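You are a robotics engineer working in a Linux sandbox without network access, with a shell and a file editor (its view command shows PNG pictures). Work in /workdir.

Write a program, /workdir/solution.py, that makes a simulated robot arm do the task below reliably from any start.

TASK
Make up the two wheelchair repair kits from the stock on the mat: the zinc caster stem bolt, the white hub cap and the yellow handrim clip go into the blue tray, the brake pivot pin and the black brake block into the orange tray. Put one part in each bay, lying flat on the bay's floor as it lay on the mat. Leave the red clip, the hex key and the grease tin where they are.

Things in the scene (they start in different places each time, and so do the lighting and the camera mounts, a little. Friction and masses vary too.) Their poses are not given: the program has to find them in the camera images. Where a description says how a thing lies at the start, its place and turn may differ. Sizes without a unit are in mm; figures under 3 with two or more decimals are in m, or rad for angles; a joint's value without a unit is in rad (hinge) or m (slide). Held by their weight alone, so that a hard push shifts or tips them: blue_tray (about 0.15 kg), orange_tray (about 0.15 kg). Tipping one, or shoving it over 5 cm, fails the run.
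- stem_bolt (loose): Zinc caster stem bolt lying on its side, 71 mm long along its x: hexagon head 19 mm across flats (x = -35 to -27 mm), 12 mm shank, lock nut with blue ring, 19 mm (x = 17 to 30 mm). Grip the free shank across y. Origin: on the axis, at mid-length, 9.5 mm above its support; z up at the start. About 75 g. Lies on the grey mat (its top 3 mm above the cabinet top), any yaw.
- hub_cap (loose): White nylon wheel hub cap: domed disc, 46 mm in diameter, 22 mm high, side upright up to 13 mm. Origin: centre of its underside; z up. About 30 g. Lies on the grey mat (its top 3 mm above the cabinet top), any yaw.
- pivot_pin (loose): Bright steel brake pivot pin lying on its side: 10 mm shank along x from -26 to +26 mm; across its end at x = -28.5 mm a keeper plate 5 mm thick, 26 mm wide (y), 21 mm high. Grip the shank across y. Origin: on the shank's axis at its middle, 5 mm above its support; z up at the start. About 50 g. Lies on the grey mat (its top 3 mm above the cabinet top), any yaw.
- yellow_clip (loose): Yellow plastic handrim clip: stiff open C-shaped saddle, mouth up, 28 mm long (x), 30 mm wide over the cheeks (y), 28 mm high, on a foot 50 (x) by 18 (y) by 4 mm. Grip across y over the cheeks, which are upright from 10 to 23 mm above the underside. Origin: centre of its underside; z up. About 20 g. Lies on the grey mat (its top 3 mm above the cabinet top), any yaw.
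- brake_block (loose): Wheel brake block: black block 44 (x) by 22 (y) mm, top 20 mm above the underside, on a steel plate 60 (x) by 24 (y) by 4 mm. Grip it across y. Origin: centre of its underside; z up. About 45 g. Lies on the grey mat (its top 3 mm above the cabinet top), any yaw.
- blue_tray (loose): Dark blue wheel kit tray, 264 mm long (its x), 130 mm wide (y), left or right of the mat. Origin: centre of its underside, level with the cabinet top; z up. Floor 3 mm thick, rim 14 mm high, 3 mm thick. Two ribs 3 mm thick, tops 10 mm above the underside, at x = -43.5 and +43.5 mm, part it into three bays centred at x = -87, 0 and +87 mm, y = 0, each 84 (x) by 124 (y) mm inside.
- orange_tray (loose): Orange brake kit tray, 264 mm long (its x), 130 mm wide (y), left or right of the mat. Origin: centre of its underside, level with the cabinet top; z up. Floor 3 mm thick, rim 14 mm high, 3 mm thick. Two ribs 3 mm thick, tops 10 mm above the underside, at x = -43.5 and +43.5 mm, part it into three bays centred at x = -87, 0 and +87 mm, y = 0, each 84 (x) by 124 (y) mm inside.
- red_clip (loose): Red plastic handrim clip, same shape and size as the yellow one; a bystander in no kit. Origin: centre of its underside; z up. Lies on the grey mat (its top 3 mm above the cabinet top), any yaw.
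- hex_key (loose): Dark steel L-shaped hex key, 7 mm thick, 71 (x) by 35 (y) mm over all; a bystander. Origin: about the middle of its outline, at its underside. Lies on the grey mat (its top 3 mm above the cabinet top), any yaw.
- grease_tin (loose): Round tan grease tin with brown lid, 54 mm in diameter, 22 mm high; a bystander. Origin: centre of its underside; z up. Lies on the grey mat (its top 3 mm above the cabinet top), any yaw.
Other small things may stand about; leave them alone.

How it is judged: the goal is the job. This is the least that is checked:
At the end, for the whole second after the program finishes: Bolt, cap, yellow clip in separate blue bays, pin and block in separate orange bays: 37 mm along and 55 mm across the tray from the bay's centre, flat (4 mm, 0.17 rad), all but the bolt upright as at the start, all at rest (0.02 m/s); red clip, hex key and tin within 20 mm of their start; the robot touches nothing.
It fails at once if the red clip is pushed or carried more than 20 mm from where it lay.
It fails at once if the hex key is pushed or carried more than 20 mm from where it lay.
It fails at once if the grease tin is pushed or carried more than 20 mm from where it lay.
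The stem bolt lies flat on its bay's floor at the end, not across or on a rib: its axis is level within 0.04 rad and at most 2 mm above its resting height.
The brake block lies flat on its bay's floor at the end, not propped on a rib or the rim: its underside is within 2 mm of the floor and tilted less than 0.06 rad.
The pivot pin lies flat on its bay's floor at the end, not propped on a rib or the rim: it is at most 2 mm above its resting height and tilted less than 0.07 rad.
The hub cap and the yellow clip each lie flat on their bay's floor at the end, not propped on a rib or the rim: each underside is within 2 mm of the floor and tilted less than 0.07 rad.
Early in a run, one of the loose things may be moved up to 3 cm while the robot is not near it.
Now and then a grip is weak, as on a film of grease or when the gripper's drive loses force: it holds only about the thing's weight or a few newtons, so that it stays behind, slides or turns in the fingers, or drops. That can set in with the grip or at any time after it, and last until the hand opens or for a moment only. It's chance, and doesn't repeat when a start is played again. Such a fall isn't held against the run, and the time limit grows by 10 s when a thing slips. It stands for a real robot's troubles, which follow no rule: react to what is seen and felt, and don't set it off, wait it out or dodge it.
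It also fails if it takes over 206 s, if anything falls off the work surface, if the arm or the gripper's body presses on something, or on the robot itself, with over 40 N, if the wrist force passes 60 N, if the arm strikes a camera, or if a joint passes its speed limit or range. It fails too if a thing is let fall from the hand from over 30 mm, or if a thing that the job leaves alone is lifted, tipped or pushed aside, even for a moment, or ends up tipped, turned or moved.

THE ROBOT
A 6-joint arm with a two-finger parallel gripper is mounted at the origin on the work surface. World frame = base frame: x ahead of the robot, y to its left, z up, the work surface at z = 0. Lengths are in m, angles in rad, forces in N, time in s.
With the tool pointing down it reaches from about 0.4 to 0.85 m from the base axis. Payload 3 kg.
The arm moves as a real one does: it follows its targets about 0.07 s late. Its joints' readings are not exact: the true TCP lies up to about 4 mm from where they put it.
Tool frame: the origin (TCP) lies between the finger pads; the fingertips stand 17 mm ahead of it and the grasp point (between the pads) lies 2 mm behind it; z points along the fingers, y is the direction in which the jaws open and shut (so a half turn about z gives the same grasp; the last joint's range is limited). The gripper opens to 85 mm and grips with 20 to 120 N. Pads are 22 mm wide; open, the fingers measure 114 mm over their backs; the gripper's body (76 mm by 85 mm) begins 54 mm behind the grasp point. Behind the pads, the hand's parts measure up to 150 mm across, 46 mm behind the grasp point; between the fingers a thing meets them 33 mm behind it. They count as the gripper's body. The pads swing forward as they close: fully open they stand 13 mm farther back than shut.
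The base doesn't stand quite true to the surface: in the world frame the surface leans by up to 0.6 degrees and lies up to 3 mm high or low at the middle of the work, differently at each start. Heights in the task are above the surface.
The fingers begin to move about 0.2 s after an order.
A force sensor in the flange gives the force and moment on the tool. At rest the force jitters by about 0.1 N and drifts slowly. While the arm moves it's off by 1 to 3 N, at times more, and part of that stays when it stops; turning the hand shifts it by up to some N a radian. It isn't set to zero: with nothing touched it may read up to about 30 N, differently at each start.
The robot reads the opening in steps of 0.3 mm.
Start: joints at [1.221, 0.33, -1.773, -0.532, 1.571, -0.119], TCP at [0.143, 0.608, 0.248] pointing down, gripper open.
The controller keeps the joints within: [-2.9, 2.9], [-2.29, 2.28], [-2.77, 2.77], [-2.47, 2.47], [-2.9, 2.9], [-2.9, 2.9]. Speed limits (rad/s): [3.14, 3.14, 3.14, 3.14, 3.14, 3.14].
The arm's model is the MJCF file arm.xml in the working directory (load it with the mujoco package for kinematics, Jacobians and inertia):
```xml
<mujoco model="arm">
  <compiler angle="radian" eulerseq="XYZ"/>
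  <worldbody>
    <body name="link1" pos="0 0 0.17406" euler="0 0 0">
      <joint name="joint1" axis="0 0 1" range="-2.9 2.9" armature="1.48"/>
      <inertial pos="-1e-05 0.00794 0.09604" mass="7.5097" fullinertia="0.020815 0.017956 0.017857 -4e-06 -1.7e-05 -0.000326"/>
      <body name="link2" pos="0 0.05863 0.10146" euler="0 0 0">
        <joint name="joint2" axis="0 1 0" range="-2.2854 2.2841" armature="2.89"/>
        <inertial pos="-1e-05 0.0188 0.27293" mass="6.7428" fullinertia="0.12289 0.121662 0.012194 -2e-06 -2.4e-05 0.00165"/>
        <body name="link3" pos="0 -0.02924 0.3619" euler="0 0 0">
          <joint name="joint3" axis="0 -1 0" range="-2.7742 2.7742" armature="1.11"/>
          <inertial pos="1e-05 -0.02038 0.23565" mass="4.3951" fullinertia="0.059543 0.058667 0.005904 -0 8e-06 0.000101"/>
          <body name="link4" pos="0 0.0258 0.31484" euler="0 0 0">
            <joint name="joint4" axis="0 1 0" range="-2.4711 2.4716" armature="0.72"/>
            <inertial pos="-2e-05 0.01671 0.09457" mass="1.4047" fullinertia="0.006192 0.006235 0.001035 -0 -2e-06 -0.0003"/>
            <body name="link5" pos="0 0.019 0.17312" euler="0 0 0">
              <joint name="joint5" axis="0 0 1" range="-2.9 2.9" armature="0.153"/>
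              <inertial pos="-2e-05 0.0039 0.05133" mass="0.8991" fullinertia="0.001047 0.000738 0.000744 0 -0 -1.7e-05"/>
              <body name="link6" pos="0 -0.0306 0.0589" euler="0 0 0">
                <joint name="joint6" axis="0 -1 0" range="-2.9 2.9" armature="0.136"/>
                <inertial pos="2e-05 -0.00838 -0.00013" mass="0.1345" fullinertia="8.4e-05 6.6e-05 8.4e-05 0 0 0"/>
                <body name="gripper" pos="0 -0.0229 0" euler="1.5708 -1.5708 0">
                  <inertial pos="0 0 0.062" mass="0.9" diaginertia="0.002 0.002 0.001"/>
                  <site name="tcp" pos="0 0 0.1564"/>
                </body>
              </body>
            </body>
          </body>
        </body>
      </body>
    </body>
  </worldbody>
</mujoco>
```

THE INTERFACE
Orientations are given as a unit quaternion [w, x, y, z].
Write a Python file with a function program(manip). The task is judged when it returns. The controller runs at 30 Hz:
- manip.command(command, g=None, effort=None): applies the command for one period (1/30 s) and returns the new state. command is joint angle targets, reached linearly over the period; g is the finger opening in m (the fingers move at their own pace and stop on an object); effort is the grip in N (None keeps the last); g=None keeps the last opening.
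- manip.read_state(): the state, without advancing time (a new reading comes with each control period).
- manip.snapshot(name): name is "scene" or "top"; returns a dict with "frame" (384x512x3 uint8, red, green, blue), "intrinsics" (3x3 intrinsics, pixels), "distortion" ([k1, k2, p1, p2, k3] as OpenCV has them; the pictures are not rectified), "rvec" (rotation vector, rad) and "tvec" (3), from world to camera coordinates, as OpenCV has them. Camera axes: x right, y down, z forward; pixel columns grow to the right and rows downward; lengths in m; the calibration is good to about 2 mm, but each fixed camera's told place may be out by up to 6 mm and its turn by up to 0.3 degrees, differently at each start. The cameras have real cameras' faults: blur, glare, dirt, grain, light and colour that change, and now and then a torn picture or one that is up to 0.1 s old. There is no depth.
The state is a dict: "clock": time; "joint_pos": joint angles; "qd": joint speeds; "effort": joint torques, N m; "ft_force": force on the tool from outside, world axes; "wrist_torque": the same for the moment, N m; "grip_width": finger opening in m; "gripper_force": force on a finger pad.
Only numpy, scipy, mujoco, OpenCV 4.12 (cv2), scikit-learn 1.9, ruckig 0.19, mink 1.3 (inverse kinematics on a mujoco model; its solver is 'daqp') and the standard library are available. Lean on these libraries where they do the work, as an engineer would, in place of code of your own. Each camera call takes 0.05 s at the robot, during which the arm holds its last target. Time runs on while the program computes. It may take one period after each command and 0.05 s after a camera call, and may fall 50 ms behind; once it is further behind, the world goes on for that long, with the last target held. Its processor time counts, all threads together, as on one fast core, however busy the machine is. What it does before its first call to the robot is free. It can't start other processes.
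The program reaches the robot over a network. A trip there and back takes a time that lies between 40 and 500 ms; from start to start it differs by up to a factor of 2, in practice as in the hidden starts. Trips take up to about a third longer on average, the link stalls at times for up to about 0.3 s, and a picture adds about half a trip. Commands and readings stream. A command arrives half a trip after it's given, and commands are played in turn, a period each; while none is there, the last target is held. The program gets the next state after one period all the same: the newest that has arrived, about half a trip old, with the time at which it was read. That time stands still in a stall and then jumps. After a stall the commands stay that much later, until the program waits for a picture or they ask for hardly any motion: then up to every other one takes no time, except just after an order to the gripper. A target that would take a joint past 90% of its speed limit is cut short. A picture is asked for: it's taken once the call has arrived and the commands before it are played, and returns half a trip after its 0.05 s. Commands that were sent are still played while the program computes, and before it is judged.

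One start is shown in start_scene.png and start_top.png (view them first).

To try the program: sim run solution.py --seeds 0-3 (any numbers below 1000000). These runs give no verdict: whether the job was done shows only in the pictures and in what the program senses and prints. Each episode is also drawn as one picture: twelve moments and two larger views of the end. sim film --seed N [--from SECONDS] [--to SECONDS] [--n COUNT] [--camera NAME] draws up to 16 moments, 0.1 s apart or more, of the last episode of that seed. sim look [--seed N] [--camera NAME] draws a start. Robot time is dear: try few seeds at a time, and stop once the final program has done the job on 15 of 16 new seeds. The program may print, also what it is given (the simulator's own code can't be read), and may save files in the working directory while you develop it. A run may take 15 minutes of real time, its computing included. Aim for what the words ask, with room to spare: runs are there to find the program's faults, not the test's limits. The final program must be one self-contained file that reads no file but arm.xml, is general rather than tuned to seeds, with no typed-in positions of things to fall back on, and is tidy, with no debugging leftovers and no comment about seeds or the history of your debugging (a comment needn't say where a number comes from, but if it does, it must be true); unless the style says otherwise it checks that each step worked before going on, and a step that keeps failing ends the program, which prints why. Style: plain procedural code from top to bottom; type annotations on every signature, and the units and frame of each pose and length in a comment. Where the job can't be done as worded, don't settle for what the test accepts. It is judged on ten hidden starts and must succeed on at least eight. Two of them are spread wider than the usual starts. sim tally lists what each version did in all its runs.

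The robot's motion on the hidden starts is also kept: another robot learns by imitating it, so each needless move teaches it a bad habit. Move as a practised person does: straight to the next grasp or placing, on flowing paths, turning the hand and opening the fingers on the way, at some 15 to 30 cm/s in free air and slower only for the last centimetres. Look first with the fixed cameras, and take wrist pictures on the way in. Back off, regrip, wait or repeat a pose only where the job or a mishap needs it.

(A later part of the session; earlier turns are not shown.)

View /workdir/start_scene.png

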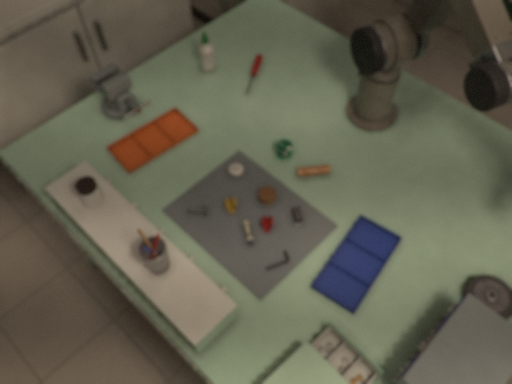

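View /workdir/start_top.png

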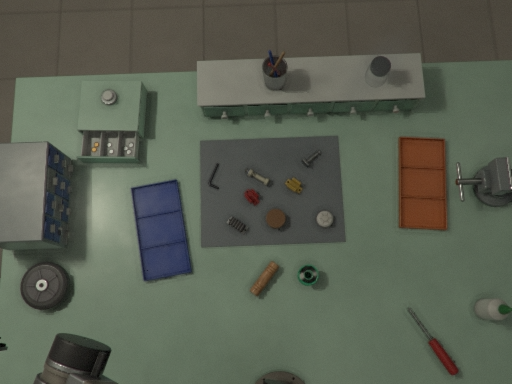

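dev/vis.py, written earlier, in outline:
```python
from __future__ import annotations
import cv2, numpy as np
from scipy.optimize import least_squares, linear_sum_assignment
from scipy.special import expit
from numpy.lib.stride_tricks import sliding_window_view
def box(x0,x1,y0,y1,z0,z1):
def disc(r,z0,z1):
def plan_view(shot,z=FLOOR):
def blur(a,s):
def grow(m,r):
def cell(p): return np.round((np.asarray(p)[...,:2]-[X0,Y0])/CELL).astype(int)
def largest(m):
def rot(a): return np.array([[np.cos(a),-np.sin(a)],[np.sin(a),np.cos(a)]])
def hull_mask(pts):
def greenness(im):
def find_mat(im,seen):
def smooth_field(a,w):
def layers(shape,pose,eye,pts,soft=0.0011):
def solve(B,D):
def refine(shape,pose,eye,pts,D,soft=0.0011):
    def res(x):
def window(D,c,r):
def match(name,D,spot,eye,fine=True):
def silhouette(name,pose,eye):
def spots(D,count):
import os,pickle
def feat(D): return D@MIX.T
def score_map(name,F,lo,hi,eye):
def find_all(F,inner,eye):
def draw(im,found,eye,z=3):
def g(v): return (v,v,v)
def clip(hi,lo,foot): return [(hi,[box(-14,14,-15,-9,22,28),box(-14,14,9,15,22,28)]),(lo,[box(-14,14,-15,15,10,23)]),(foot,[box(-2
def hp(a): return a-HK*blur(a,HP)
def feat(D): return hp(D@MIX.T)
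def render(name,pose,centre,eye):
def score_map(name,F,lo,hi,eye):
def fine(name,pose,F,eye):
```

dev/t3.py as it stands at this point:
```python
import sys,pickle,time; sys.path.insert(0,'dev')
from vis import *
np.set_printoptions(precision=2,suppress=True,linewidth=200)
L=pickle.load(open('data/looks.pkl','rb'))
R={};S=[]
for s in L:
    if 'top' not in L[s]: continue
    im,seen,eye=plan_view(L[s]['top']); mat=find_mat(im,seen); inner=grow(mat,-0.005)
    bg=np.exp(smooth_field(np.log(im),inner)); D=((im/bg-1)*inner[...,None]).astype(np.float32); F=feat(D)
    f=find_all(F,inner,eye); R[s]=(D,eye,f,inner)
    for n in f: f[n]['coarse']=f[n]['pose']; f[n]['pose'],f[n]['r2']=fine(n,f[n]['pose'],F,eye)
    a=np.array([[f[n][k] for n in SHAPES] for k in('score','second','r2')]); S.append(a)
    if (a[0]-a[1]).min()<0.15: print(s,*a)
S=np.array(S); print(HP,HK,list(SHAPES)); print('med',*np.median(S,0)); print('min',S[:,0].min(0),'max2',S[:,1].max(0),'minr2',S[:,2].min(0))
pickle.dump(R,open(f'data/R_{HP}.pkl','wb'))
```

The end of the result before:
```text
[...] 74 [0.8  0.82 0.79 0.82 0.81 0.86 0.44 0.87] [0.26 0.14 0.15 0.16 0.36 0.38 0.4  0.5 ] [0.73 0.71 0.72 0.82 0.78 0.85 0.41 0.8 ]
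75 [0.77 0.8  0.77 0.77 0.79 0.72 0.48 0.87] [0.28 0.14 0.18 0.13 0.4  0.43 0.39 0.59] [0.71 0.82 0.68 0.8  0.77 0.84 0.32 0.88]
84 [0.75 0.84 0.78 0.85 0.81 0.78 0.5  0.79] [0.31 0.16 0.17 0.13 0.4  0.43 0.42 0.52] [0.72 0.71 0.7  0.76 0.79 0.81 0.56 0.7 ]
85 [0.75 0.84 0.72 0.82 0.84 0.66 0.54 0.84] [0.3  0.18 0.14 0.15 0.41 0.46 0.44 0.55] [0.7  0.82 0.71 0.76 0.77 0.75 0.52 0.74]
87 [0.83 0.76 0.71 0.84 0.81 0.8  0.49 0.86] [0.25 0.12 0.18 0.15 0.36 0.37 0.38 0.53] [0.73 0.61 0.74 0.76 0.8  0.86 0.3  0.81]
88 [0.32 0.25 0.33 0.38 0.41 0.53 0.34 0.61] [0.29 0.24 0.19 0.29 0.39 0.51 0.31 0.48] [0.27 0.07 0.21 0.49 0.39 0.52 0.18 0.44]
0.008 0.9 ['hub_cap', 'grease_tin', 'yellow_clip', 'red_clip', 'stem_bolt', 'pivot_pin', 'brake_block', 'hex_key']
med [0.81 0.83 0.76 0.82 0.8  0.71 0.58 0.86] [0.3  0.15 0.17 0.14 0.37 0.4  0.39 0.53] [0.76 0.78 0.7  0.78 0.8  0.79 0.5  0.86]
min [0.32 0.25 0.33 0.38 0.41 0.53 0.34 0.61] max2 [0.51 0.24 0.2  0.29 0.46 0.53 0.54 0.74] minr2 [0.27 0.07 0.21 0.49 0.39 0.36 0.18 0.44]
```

```bash
cd /workdir; cat > dev/t5.py <<'E'
import sys,pickle,time; sys.path.insert(0,'dev')
from vis import *
R=pickle.load(open('data/R_0.008.pkl','rb'));L=pickle.load(open('data/looks.pkl','rb'))
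u=np.stack(np.meshgrid(np.arange(-.045,.045,.0004),np.arange(-.03,.03,.0004)),-1)
T=[]
for s in list(R)[:56]:
    D,eye,f,inner=R[s]; p=f['brake_block']['pose']; sh=L[s]['top']
    w=u@rot(p[2]).T+p[:2]; P=np.dstack([w,np.full(w.shape[:2],.023)])
    uv=cv2.projectPoints(P.reshape(-1,3),sh['rvec'],sh['tvec'],sh['intrinsics'],sh['distortion'])[0].reshape(*w.shape).astype(np.float32)
    o=cv2.remap(sh['frame'].astype(np.float32),uv[...,0],uv[...,1],cv2.INTER_LANCZOS4); o=o*150/np.median(o[0])
    for x in(-22,0,22): o[:12,int((x+45)/.4)]=(255,0,0)
    for y in(-11,11): o[int((y+30)/.4),:12]=(255,0,0)
    T.append(o)
cv2.imwrite('pics/o.png',np.clip(np.vstack([np.hstack(T[i*7:i*7+7]) for i in range(8)]),0,255).astype(np.uint8)[...,::-1])
E
python dev/t5.py
```

View /workdir/pics/o.png

View /workdir/looks/top_88.png

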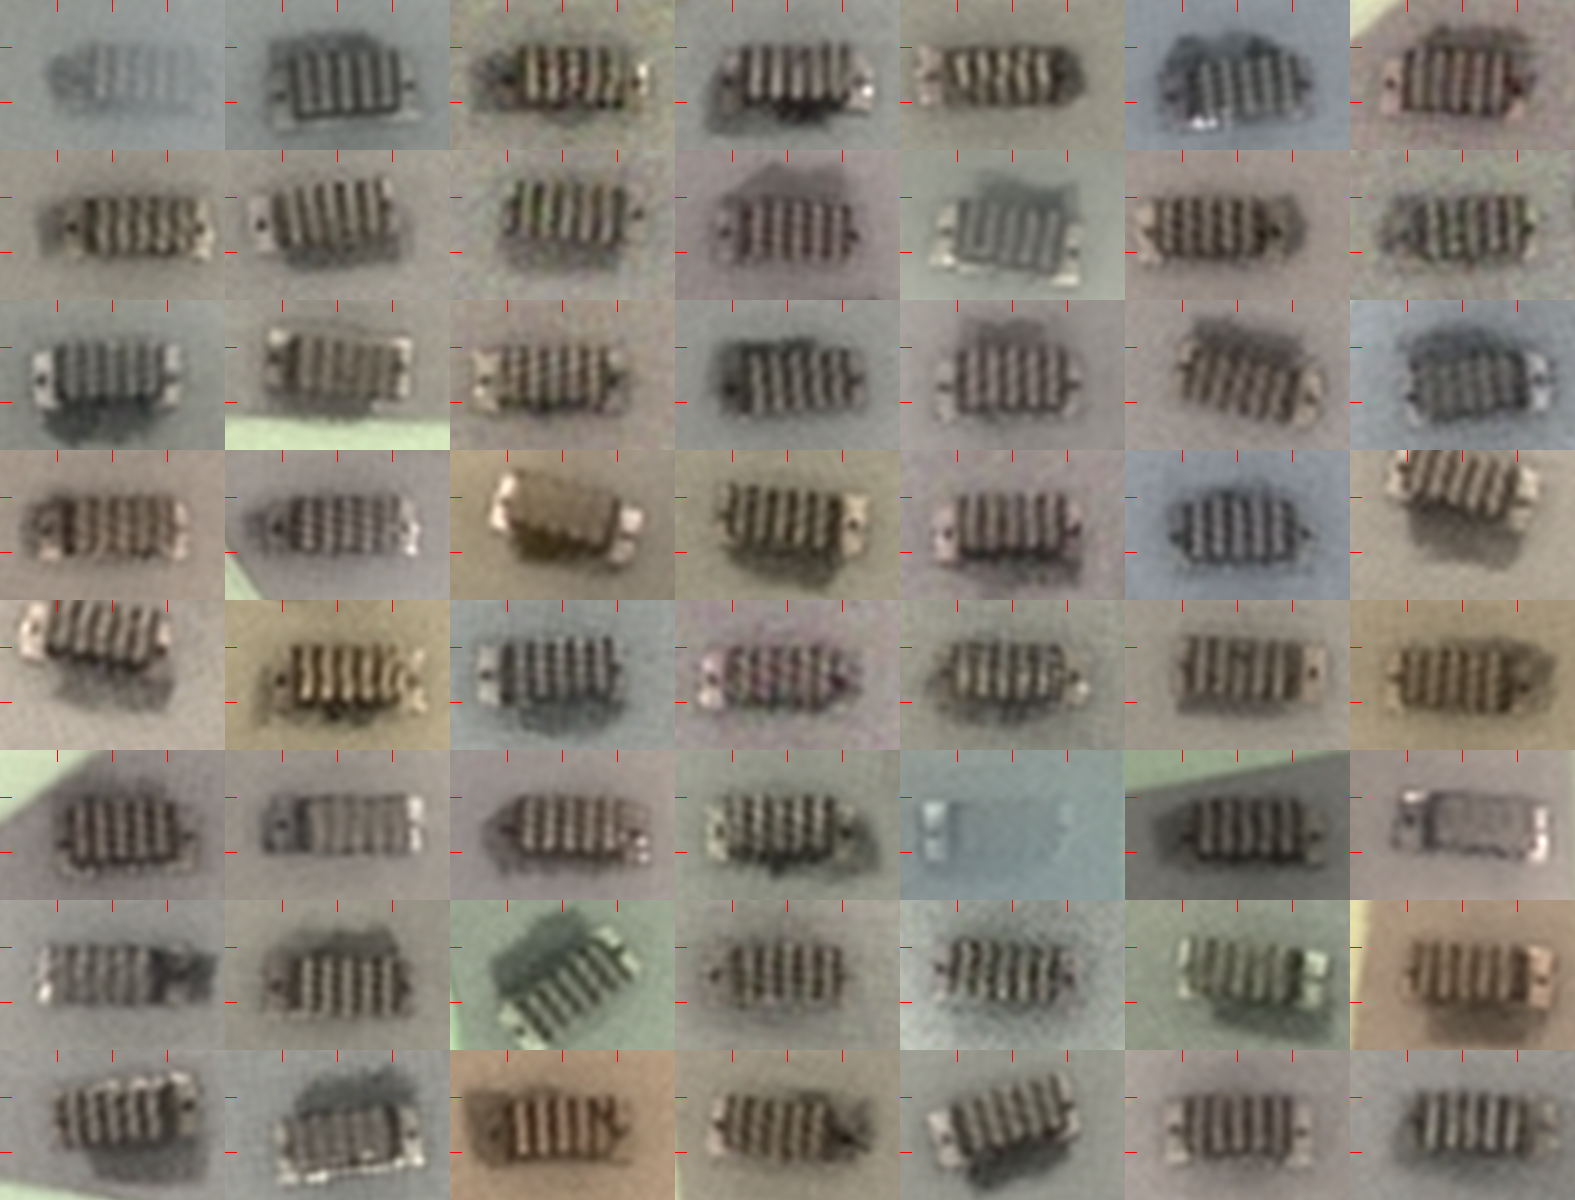

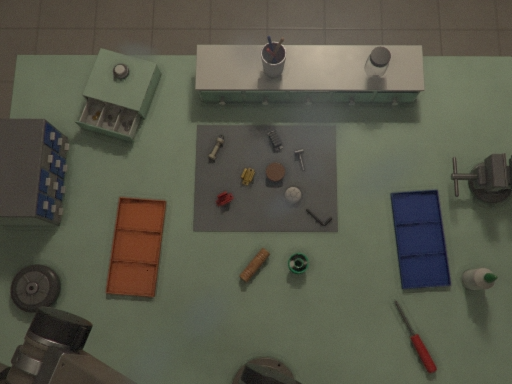

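```bash
cd /workdir; ls looks | wc -l; python dev/mkset.py | grep top; cat >> dev/vis.py <<'E'
def shift(v,x): return v+[x/1000,0,0]
LOOK['brake_block']=[(g(-.15),[box(x-2.2,x+2.2,-10,10,20,20) for x in(-16,-8,0,8,16)]),(g(-.7),[box(-22,22,-11,11,20,20)]),(g(-.55),[box(-22,22,-11,11,4,20),box(-28,28,-2,2,5,5)]),(g(.05),[box(-30,30,-12,12,2,4)])]
SHAPES={n:[s for c,s in LOOK[n]] for n in LOOK}
COL={n:[c for c,s in LOOK[n]]+[g(-.3 if n!='hex_key' else -.15)] for n in LOOK}
SOFT=float(os.environ.get('SOFT',0.0008))
def render(name,pose,centre,eye):
    B=layers(SHAPES[name],pose,eye,centre+SQ,SOFT).T.reshape(N,N,-1)
    return hp(B),np.minimum(2.5*blur(B[...,:-1].sum(2),0.003),1)
E
sed -i 's/<0.15: print/<0.13: print/' dev/t3.py; cat >> dev/t3.py <<'E'
for n in SHAPES:
    C=[]
    for s,(D,eye,f,inner) in R.items():
        p=f[n]['pose']; c=cell(p); centre=GRID[c[0],c[1]].astype(float); B,w=render(n,p,centre,eye); w=np.sqrt(w)[...,None]
        C.append(solve((B*w).reshape(N*N,-1).T,(window(hp(D),c,RAD)*w).reshape(-1,3)))
    print(n,np.median(C,0).astype(float).round(2).tolist())
E
export OMP_NUM_THREADS=1; rm data/o_*; for h in 0.005 0.008 0.012; do HP=$h python dev/t3.py > data/o_$h.txt & done; wait; cat data/o_*.txt
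```

```text
235
88 top cost 71.5679401518367
109 top cost 6.996179927425141
41 [0.53 0.61 0.65 0.68 0.76 0.69 0.36 0.82] [0.42 0.13 0.14 0.12 0.33 0.36 0.26 0.54] [0.39 0.65 0.58 0.68 0.69 0.86 0.31 0.86]
67 [0.77 0.76 0.74 0.76 0.74 0.65 0.71 0.7 ] [0.26 0.14 0.19 0.13 0.32 0.54 0.29 0.48] [0.69 0.7  0.64 0.69 0.74 0.8  0.66 0.55]
88 [0.3  0.22 0.28 0.29 0.37 0.54 0.27 0.54] [0.26 0.18 0.18 0.22 0.36 0.49 0.26 0.43] [0.15 0.05 0.13 0.32 0.19 0.26 0.18 0.36]
105 [0.47 0.78 0.64 0.72 0.73 0.81 0.65 0.79] [0.4  0.14 0.16 0.17 0.38 0.36 0.26 0.47] [0.32 0.66 0.67 0.65 0.69 0.83 0.58 0.75]
0.005 0.9 ['hub_cap', 'grease_tin', 'yellow_clip', 'red_clip', 'stem_bolt', 'pivot_pin', 'brake_block', 'hex_key']
med [0.71 0.78 0.68 0.75 0.75 0.73 0.67 0.82] [0.25 0.15 0.17 0.15 0.35 0.36 0.29 0.51] [0.6  0.7  0.62 0.67 0.74 0.8  0.64 0.8 ]
min [0.3  0.22 0.28 0.29 0.37 0.54 0.27 0.54] max2 [0.44 0.21 0.22 0.22 0.44 0.54 0.37 0.7 ] minr2 [0.15 0.05 0.13 0.32 0.19 0.26 0.18 0.36]
hub_cap [[0.3, 0.25, 0.21], [-0.49, -0.51, -0.52]]
grease_tin [[0.07, -0.13, -0.28], [-0.2, -0.23, -0.27], [-0.17, -0.19, -0.21]]
yellow_clip [[0.42, 0.29, -0.08], [0.08, -0.03, -0.34], [0.2, 0.1, -0.2], [-0.21, -0.24, -0.28]]
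red_clip [[0.16, -0.28, -0.29], [-0.07, -0.41, -0.43], [-0.01, -0.35, -0.36], [-0.08, -0.1, -0.1]]
stem_bolt [[0.41, 0.36, 0.23], [0.1, 0.07, -0.01], [-0.14, -0.16, -0.21], [-0.28, -0.3, -0.34]]
pivot_pin [[0.24, 0.23, 0.21], [0.23, 0.22, 0.21], [-0.29, -0.32, -0.34], [-0.26, -0.27, -0.28]]
brake_block [[-0.11, -0.12, -0.14], [-0.37, -0.4, -0.42], [-0.32, -0.33, -0.34], [-0.02, -0.03, -0.04], [-0.19, -0.19, -0.19]]
hex_key [[-0.43, -0.44, -0.45], [-0.12, -0.12, -0.11]]
4 [0.76 0.85 0.78 0.83 0.83 0.56 0.67 0.88] [0.3  0.16 0.17 0.14 0.37 0.44 0.32 0.56] [0.7  0.79 0.6  0.8  0.78 0.8  0.68 0.85]
67 [0.83 0.8  0.81 0.82 0.78 0.63 0.74 0.79] [0.29 0.14 0.17 0.12 0.35 0.52 0.33 0.49] [0.78 0.77 0.73 0.78 0.8  0.8  0.69 0.68]
88 [0.33 0.25 0.32 0.37 0.4  0.53 0.32 0.62] [0.28 0.24 0.22 0.25 0.4  0.52 0.29 0.49] [0.15 0.06 0.2  0.47 0.38 0.53 0.18 0.45]
105 [0.57 0.82 0.71 0.79 0.78 0.8  0.68 0.85] [0.45 0.14 0.15 0.13 0.42 0.35 0.27 0.49] [0.45 0.71 0.75 0.74 0.75 0.82 0.6  0.83]
0.008 0.9 ['hub_cap', 'grease_tin', 'yellow_clip', 'red_clip', 'stem_bolt', 'pivot_pin', 'brake_block', 'hex_key']
med [0.78 0.83 0.75 0.81 0.79 0.71 0.68 0.86] [0.29 0.15 0.17 0.14 0.37 0.38 0.31 0.53] [0.71 0.76 0.7  0.76 0.8  0.79 0.65 0.86]
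min [0.33 0.25 0.32 0.37 0.4  0.53 0.32 0.62] max2 [0.48 0.24 0.22 0.25 0.46 0.52 0.43 0.73] minr2 [0.15 0.06 0.2  0.47 0.38 0.4  0.18 0.45]
hub_cap [[0.36, 0.31, 0.27], [-0.54, -0.55, -0.56]]
grease_tin [[0.08, -0.13, -0.29], [-0.21, -0.24, -0.27], [-0.19, -0.21, -0.22]]
yellow_clip [[0.43, 0.29, -0.13], [0.12, -0.01, -0.4], [0.22, 0.09, -0.26], [-0.22, -0.25, -0.27]]
red_clip [[0.16, -0.32, -0.34], [-0.05, -0.49, -0.5], [0.0, -0.4, -0.41], [-0.11, -0.12, -0.11]]
stem_bolt [[0.46, 0.4, 0.25], [0.11, 0.06, -0.02], [-0.13, -0.16, -0.2], [-0.3, -0.32, -0.36]]
pivot_pin [[0.23, 0.22, 0.21], [0.24, 0.23, 0.21], [-0.3, -0.33, -0.35], [-0.26, -0.27, -0.28]]
brake_block [[-0.14, -0.15, -0.17], [-0.39, -0.42, -0.45], [-0.35, -0.37, -0.38], [-0.03, -0.04, -0.05], [-0.21, -0.21, -0.21]]
hex_key [[-0.45, -0.46, -0.47], [-0.14, -0.14, -0.13]]
4 [0.8  0.88 0.85 0.89 0.84 0.56 0.72 0.9 ] [0.34 0.16 0.17 0.16 0.36 0.45 0.32 0.57] [0.76 0.85 0.8  0.88 0.8  0.79 0.73 0.88]
35 [0.85 0.89 0.87 0.81 0.81 0.55 0.81 0.91] [0.35 0.16 0.16 0.14 0.39 0.43 0.39 0.59] [0.79 0.86 0.82 0.79 0.85 0.66 0.84 0.9 ]
67 [0.87 0.85 0.87 0.88 0.8  0.59 0.78 0.84] [0.3  0.14 0.13 0.13 0.35 0.48 0.33 0.52] [0.84 0.86 0.82 0.85 0.82 0.8  0.75 0.75]
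88 [0.38 0.27 0.34 0.45 0.47 0.53 0.4  0.66] [0.33 0.25 0.21 0.28 0.42 0.51 0.34 0.52] [0.19 0.08 0.26 0.59 0.49 0.57 0.4  0.5 ]
105 [0.64 0.86 0.75 0.86 0.79 0.8  0.72 0.88] [0.52 0.12 0.13 0.14 0.41 0.34 0.3  0.56] [0.53 0.77 0.79 0.83 0.76 0.82 0.66 0.87]
0.012 0.9 ['hub_cap', 'grease_tin', 'yellow_clip', 'red_clip', 'stem_bolt', 'pivot_pin', 'brake_block', 'hex_key']
med [0.83 0.86 0.82 0.87 0.8  0.69 0.73 0.89] [0.34 0.15 0.14 0.16 0.37 0.39 0.33 0.55] [0.76 0.82 0.78 0.84 0.81 0.78 0.7  0.89]
min [0.38 0.27 0.34 0.45 0.47 0.53 0.4  0.66] max2 [0.56 0.25 0.21 0.28 0.47 0.51 0.53 0.75] minr2 [0.19 0.08 0.26 0.59 0.49 0.46 0.4  0.5 ]
hub_cap [[0.42, 0.36, 0.31], [-0.55, -0.56, -0.56]]
grease_tin [[0.09, -0.14, -0.31], [-0.22, -0.25, -0.29], [-0.22, -0.24, -0.25]]
yellow_clip [[0.43, 0.28, -0.18], [0.14, -0.0, -0.46], [0.24, 0.09, -0.29], [-0.23, -0.26, -0.29]]
red_clip [[0.16, -0.37, -0.39], [-0.04, -0.55, -0.57], [0.01, -0.43, -0.45], [-0.13, -0.15, -0.15]]
stem_bolt [[0.47, 0.4, 0.25], [0.11, 0.06, -0.03], [-0.13, -0.16, -0.2], [-0.31, -0.33, -0.38]]
pivot_pin [[0.22, 0.19, 0.18], [0.23, 0.22, 0.2], [-0.32, -0.35, -0.37], [-0.28, -0.29, -0.29]]
brake_block [[-0.17, -0.19, -0.2], [-0.41, -0.44, -0.47], [-0.38, -0.4, -0.42], [-0.04, -0.06, -0.07], [-0.23, -0.23, -0.24]]
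hex_key [[-0.46, -0.48, -0.49], [-0.15, -0.15, -0.15]]
```

```bash
cd /workdir; cat >> dev/vis.py <<'E'
LOOK['hub_cap']=[((.45,.4,.32),[disc(20,16,17)]),((.1,.06,.02),[disc(23,2,13)])]
SHAPES={n:[s for c,s in LOOK[n]] for n in LOOK}
COL={n:[c for c,s in LOOK[n]]+[g(-.3 if n!='hex_key' else -.15)] for n in LOOK}
E
export OMP_NUM_THREADS=1; HP=0.009 python dev/t3.py; sed -i 's/R_0.008/R_0.009/; s/list(R)\[:56\]/list(R)[int(sys.argv[2]):][:63]/; s/f\[.brake_block.\]/f[sys.argv[1]]/; s/range(8)/range(9)/; s/,.023)/,float(sys.argv[3]))/; s#pics/o.png#pics/o_'"'"'+sys.argv[1]+'"'"'.png#' dev/t5.py; python dev/t5.py brake_block 20 .023;  python dev/t5.py pivot_pin 20 .011; python dev/t5.py yellow_clip 20 .025
```

View /workdir/pics/o_brake_block.png

View /workdir/pics/o_pivot_pin.png

View /workdir/pics/o_yellow_clip.png

```text
4 [0.88 0.86 0.8  0.85 0.84 0.55 0.68 0.88] [0.34 0.16 0.17 0.14 0.37 0.44 0.35 0.56] [0.82 0.81 0.66 0.83 0.79 0.79 0.69 0.86]
67 [0.88 0.82 0.83 0.84 0.79 0.62 0.75 0.81] [0.29 0.14 0.16 0.12 0.35 0.51 0.33 0.5 ] [0.86 0.79 0.76 0.8  0.81 0.8  0.71 0.7 ]
88 [0.32 0.25 0.33 0.4  0.42 0.53 0.34 0.63] [0.24 0.25 0.2  0.29 0.39 0.52 0.31 0.49] [0.13 0.07 0.22 0.51 0.41 0.54 0.2  0.47]
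0.009 0.9 ['hub_cap', 'grease_tin', 'yellow_clip', 'red_clip', 'stem_bolt', 'pivot_pin', 'brake_block', 'hex_key']
med [0.87 0.84 0.77 0.83 0.79 0.7  0.69 0.87] [0.32 0.15 0.16 0.14 0.37 0.38 0.32 0.54] [0.83 0.78 0.73 0.79 0.8  0.78 0.66 0.87]
min [0.32 0.25 0.33 0.4  0.42 0.53 0.34 0.63] max2 [0.51 0.25 0.2  0.29 0.47 0.52 0.45 0.73] minr2 [0.13 0.07 0.22 0.51 0.41 0.32 0.2  0.47]
hub_cap [[0.58, 0.51, 0.45], [0.2, 0.16, 0.12], [-0.36, -0.37, -0.4]]
grease_tin [[0.08, -0.13, -0.3], [-0.21, -0.24, -0.28], [-0.2, -0.22, -0.23]]
yellow_clip [[0.43, 0.28, -0.14], [0.13, -0.01, -0.42], [0.22, 0.09, -0.27], [-0.23, -0.25, -0.27]]
red_clip [[0.16, -0.34, -0.35], [-0.05, -0.51, -0.53], [0.01, -0.41, -0.42], [-0.12, -0.13, -0.12]]
stem_bolt [[0.46, 0.4, 0.25], [0.11, 0.06, -0.03], [-0.13, -0.16, -0.2], [-0.3, -0.33, -0.37]]
pivot_pin [[0.22, 0.21, 0.2], [0.24, 0.23, 0.21], [-0.31, -0.34, -0.36], [-0.27, -0.27, -0.28]]
brake_block [[-0.15, -0.16, -0.17], [-0.4, -0.43, -0.46], [-0.36, -0.38, -0.39], [-0.03, -0.05, -0.06], [-0.21, -0.22, -0.22]]
hex_key [[-0.45, -0.47, -0.48], [-0.14, -0.14, -0.13]]
```

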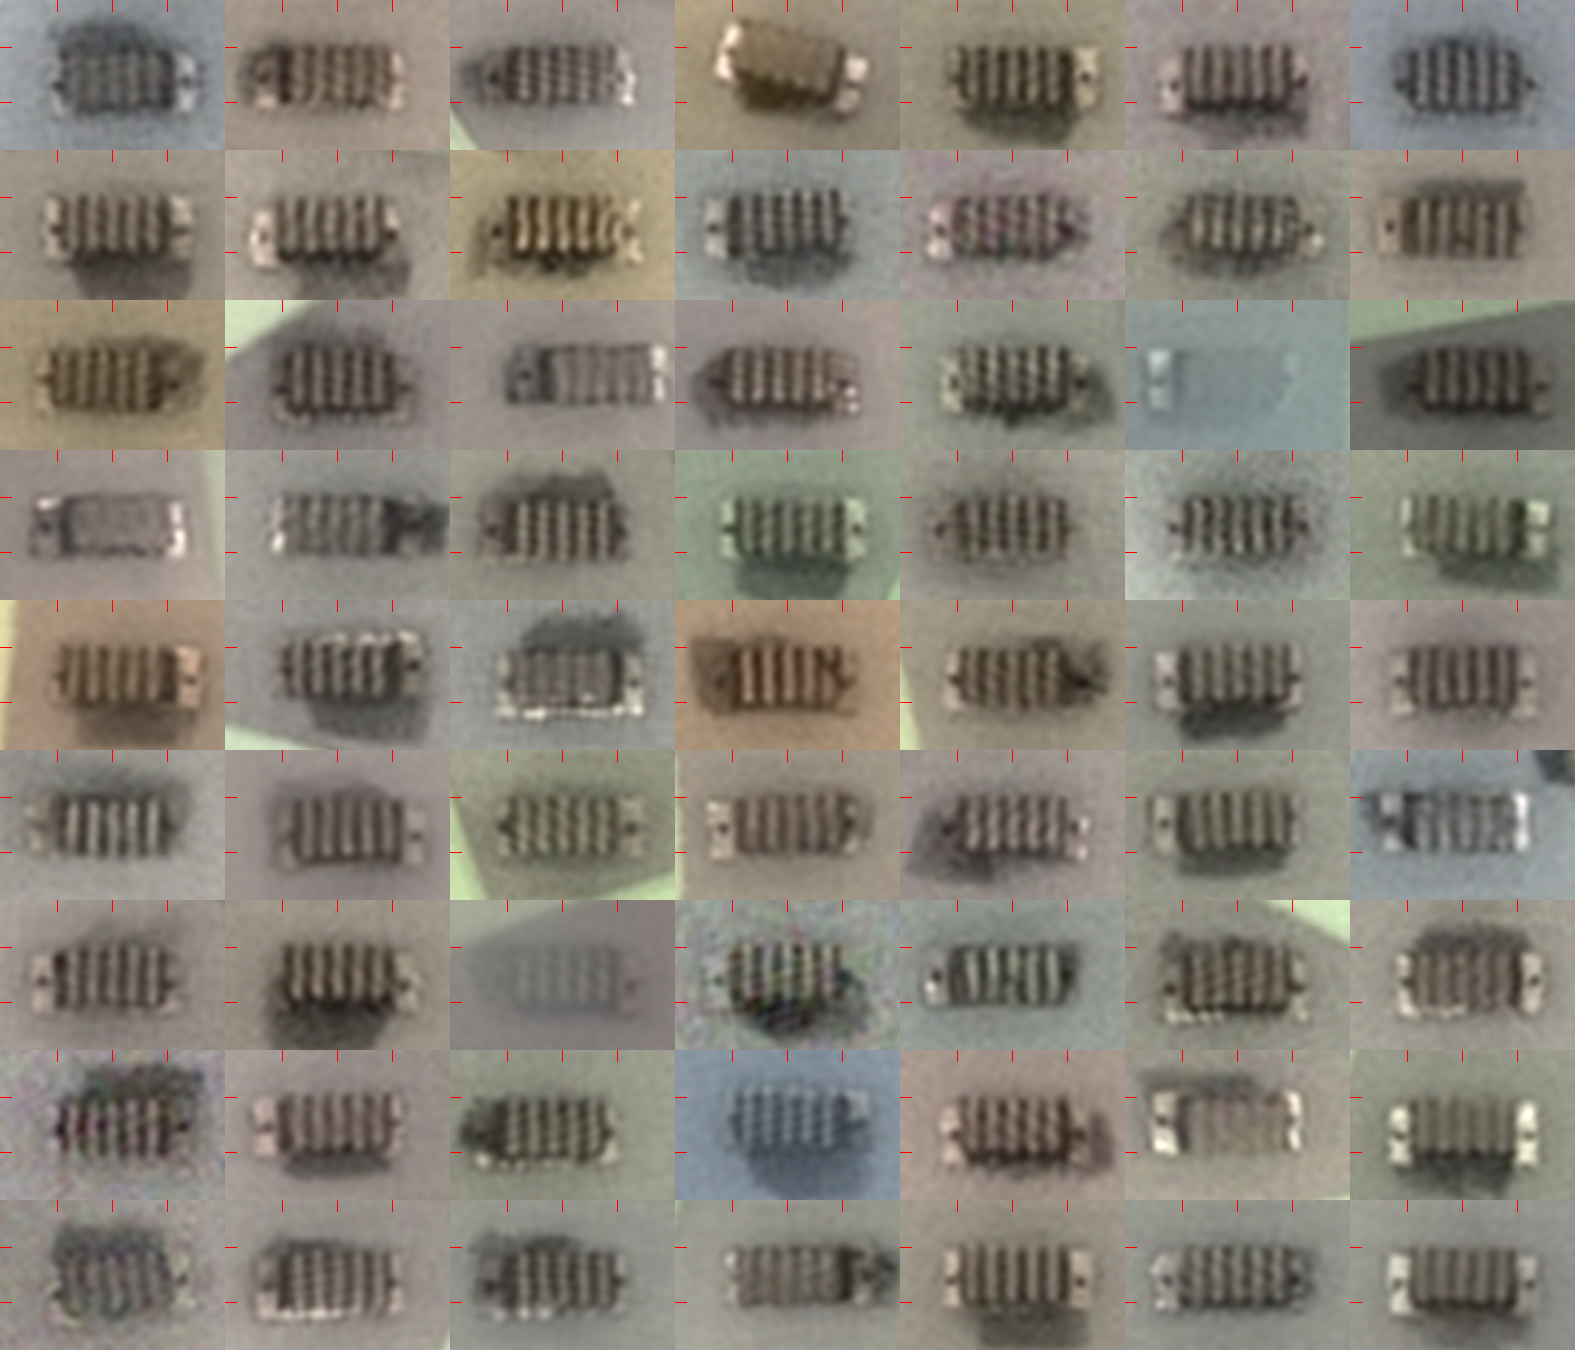

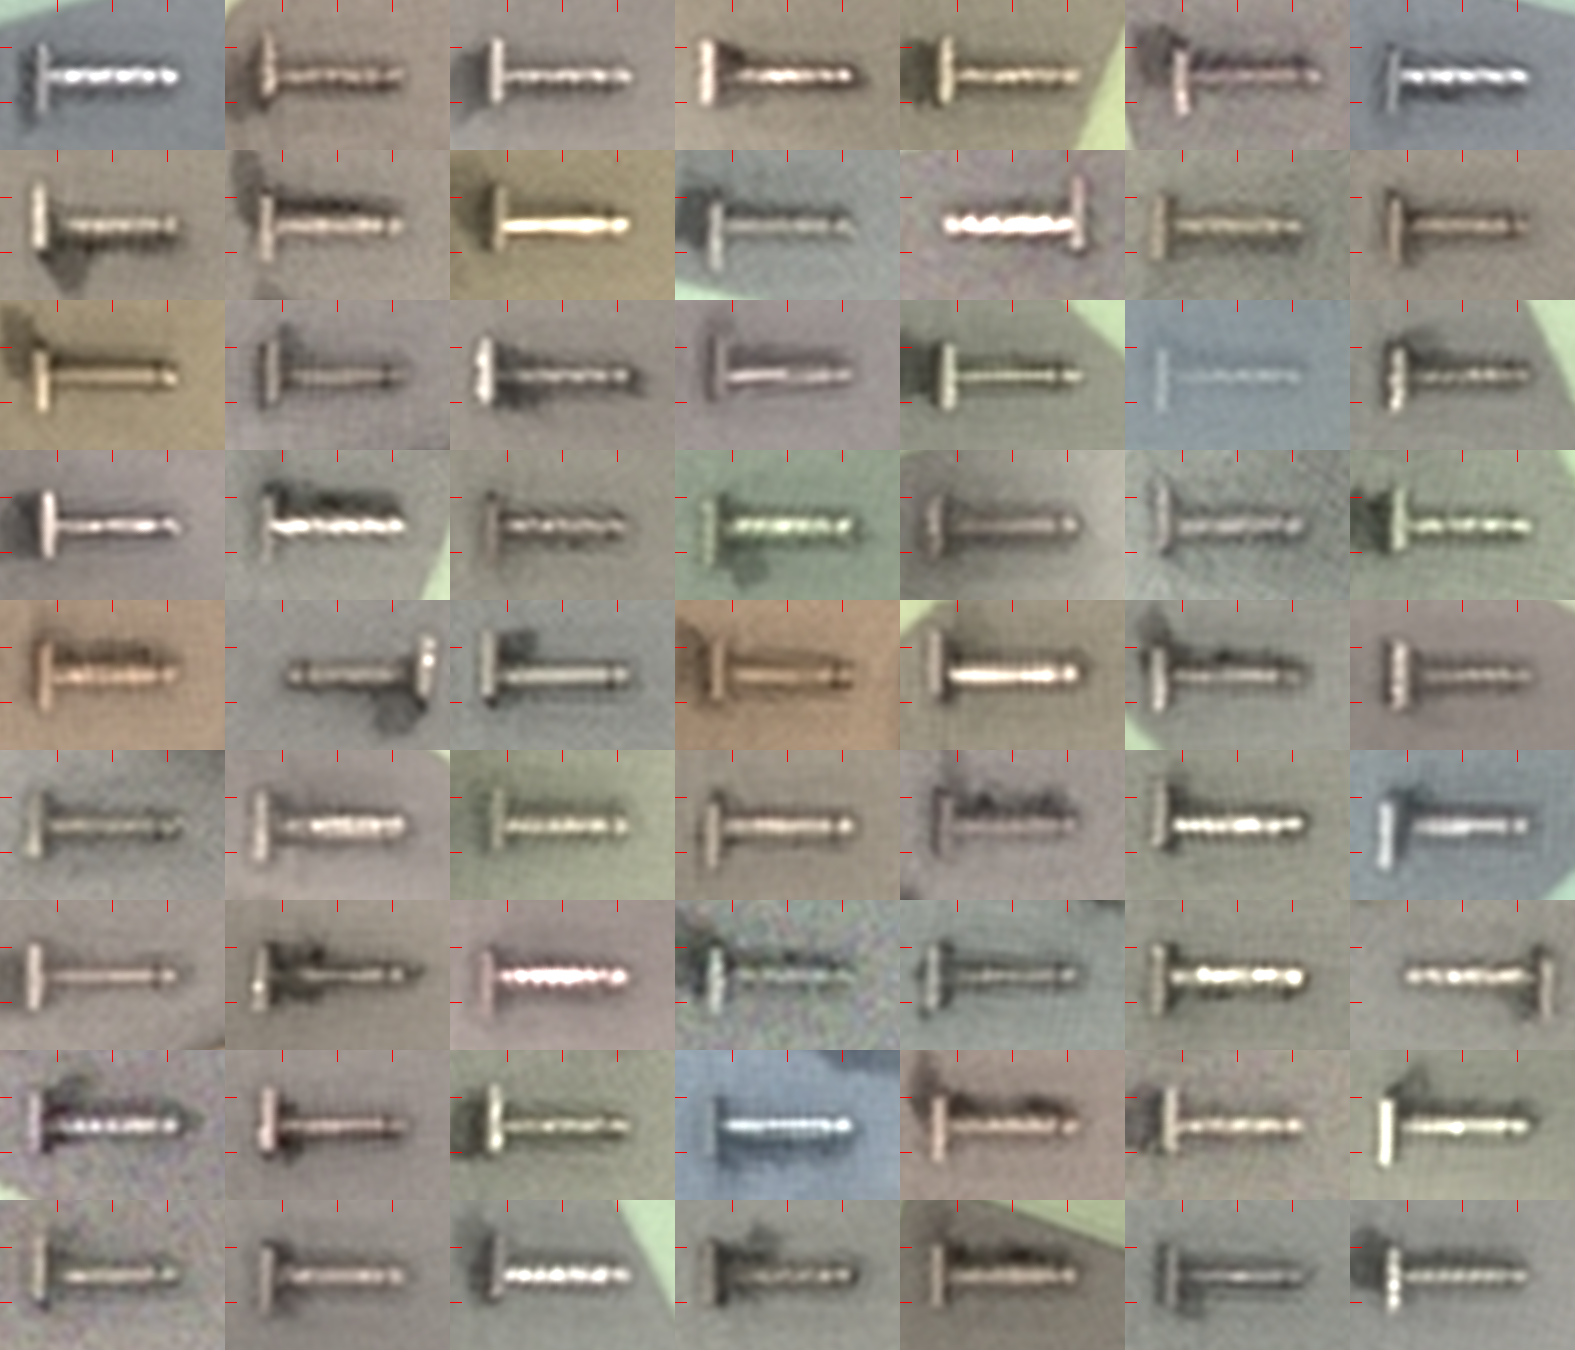

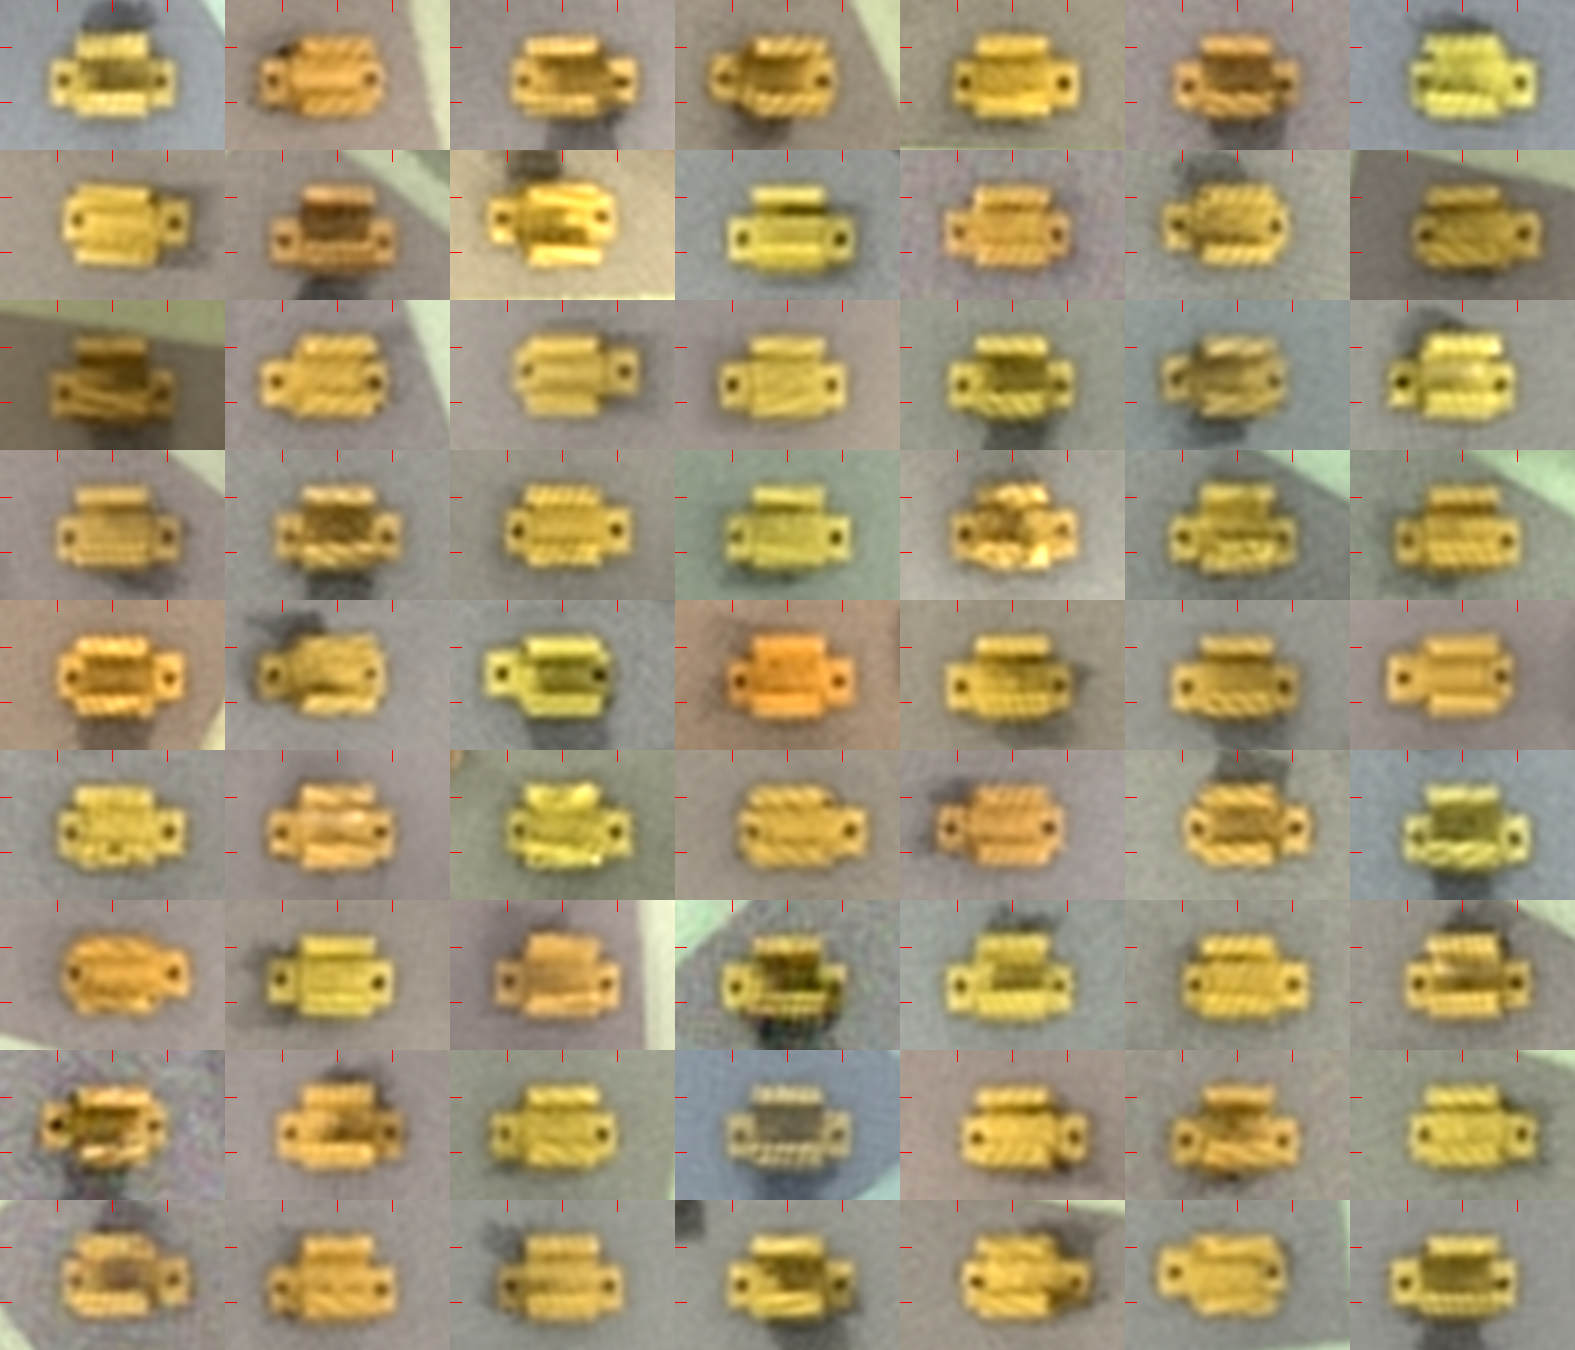

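```bash
cd /workdir; cat > dev/t6.py <<'E'
import sys,pickle,mujoco; sys.path.insert(0,'dev')
from vis import *
np.set_printoptions(precision=4,suppress=True,linewidth=200)
m=mujoco.MjModel.from_xml_path('arm.xml'); d=mujoco.MjData(m)
log,pics=pickle.load(open('data/probe.pkl','rb'))
CAPS=[('link2',(0,0.03,0),(0,0.03,0.36),0.075),('link3',(0,-0.07,0),(0,0.07,0),0.085),('link3',(0,-0.04,0),(0,-0.04,0.31),0.06),
('link4',(0,-0.10,0),(0,0.02,0),0.06),('link4',(0,0.019,0),(0,0.019,0.2),0.045),('gripper',(0,0,-0.07),(0,0,0.05),0.048),('gripper',(0,-0.04,0.09),(0,0.04,0.09),0.035),('gripper',(0,-0.03,0.15),(0,0.03,0.15),0.025)]
out=[]
for c,a,b,s in pics[1:]:
    d.qpos[:]=s['joint_pos']; mujoco.mj_kinematics(m,d)
    im,seen,eye=plan_view(a); o=np.clip(im*1.3,0,255).astype(np.uint8); M=np.zeros(SHAPE,np.uint8)
    for n,p,q,r in CAPS:
        B=d.body(n); P=B.xpos+np.linspace(p,q,8)@B.xmat.reshape(3,3).T
        k=eye[2]/(eye[2]-P[:,2]); xy=eye[:2]+(P[:,:2]-eye[:2])*k[:,None]
        for z,kk in zip(cell(xy),k): cv2.circle(M,(int(z[1]),int(z[0])),int(r*kk/CELL),1,-1)
    cv2.drawContours(o,cv2.findContours(M,cv2.RETR_LIST,cv2.CHAIN_APPROX_NONE)[0],-1,(255,0,0),1); out.append(o[::-1,::-1,::-1])
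    # wrist cap
    tcp=d.site('tcp').xpos.copy()
    for h in(0.24,):
        im,seen,eye=plan_view(a,tcp[2]+h); best=[]
        a0=np.arctan2(*(tcp[:2]-eye[:2])[::-1]); 
        for span in(1.75,3.1):
          an=a0+np.linspace(-span,span,40); n=np.stack([np.cos(an),np.sin(an)],1)
          off=np.stack(np.meshgrid(*[np.arange(-.016,.016,.0004)]*2,indexing='ij'),-1).reshape(-1,2); best=[]
          for r in np.arange(.026,.034,.0005):
            def S(rr):
                p=((tcp[:2]+off[:,None]+rr*n-[X0,Y0])/CELL).astype(np.float32); return cv2.remap(np.log(im),p[...,1],p[...,0],cv2.INTER_CUBIC)
            e=np.sqrt(np.linalg.norm(S(r+.0012)-S(r-.0012),axis=2)).mean(1); best.append((e.max(),r,*off[e.argmax()]))
          print(tcp,span,np.array(max(best)),(tcp[:2]-eye[:2])/(eye[2]-tcp[2]-h))
cv2.imwrite('pics/o.png',cv2.resize(np.vstack([np.hstack(out[:2]),np.hstack(out[2:])]),None,fx=1.5,fy=1.5))
E
python dev/t6.py
```

View /workdir/pics/o.png

```text
[ 0.47 -0.02  0.09] 1.75 [0.8352 0.0315 0.0032 0.008 ] [ 0.2398 -0.025 ]
[ 0.47 -0.02  0.09] 3.1 [0.7139 0.0315 0.0036 0.008 ] [ 0.2398 -0.025 ]
[ 0.47   -0.0201  0.0311] 1.75 [0.8436 0.0315 0.004  0.008 ] [ 0.2266 -0.0237]
[ 0.47   -0.0201  0.0311] 3.1 [0.7221 0.0315 0.004  0.008 ] [ 0.2266 -0.0237]
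[0.5  0.36 0.07] 1.75 [0.8213 0.034  0.0028 0.0156] [0.2643 0.3454]
[0.5  0.36 0.07] 3.1 [0.6472 0.034  0.0036 0.0156] [0.2643 0.3454]
[ 0.5  -0.36  0.07] 1.75 [ 0.9618  0.031   0.0044 -0.0008] [ 0.2644 -0.3555]
[ 0.5  -0.36  0.07] 3.1 [ 0.7778  0.031   0.0044 -0.0004] [ 0.2644 -0.3555]
```

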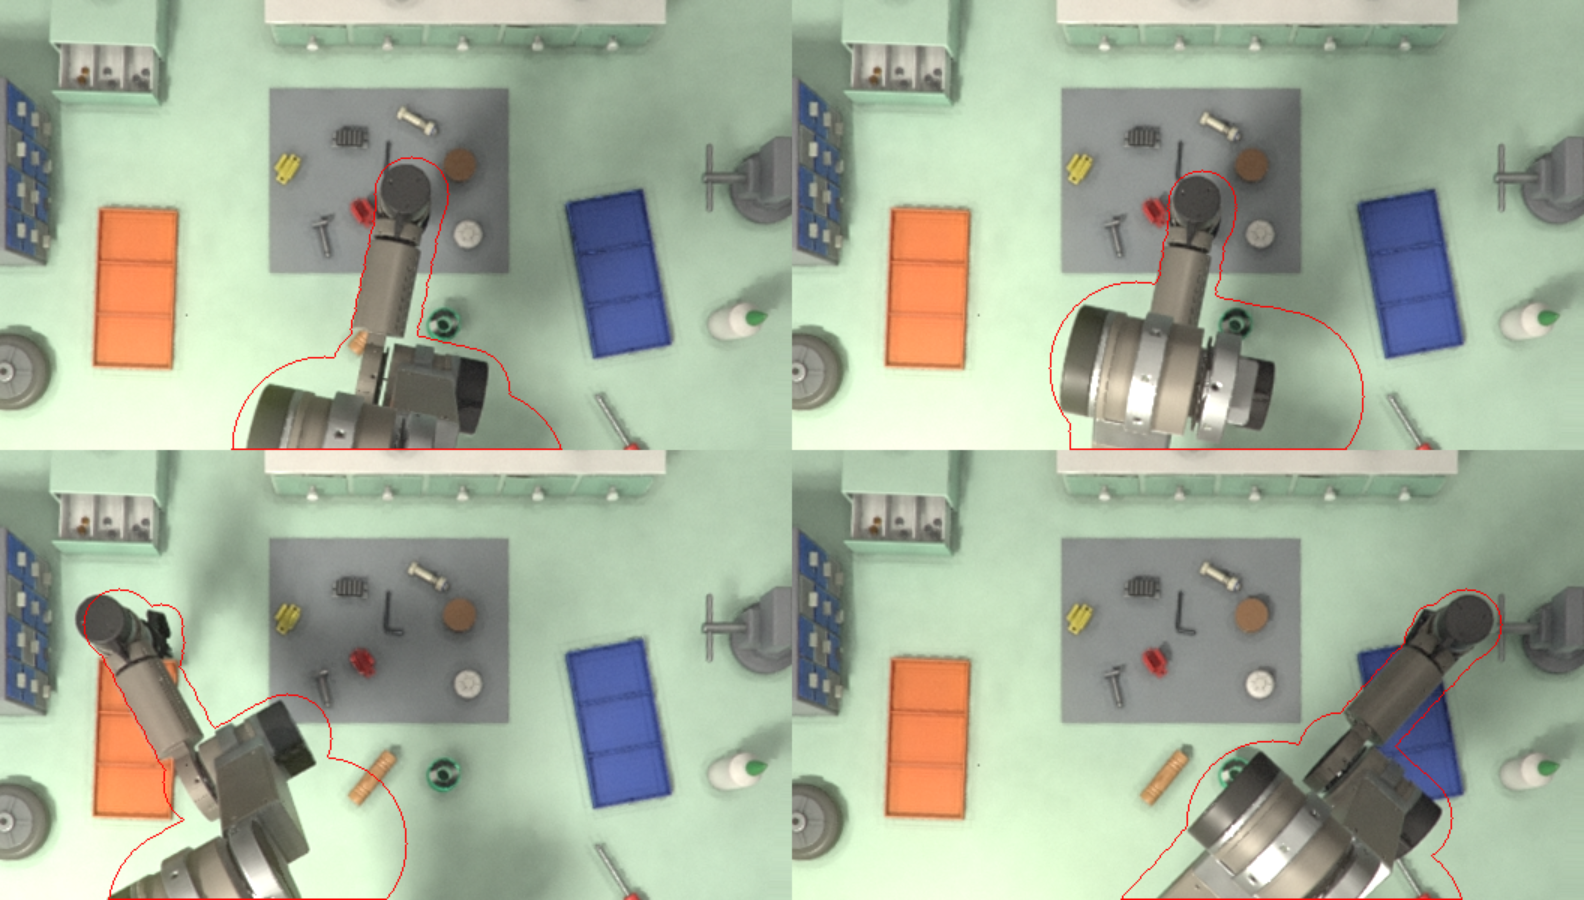

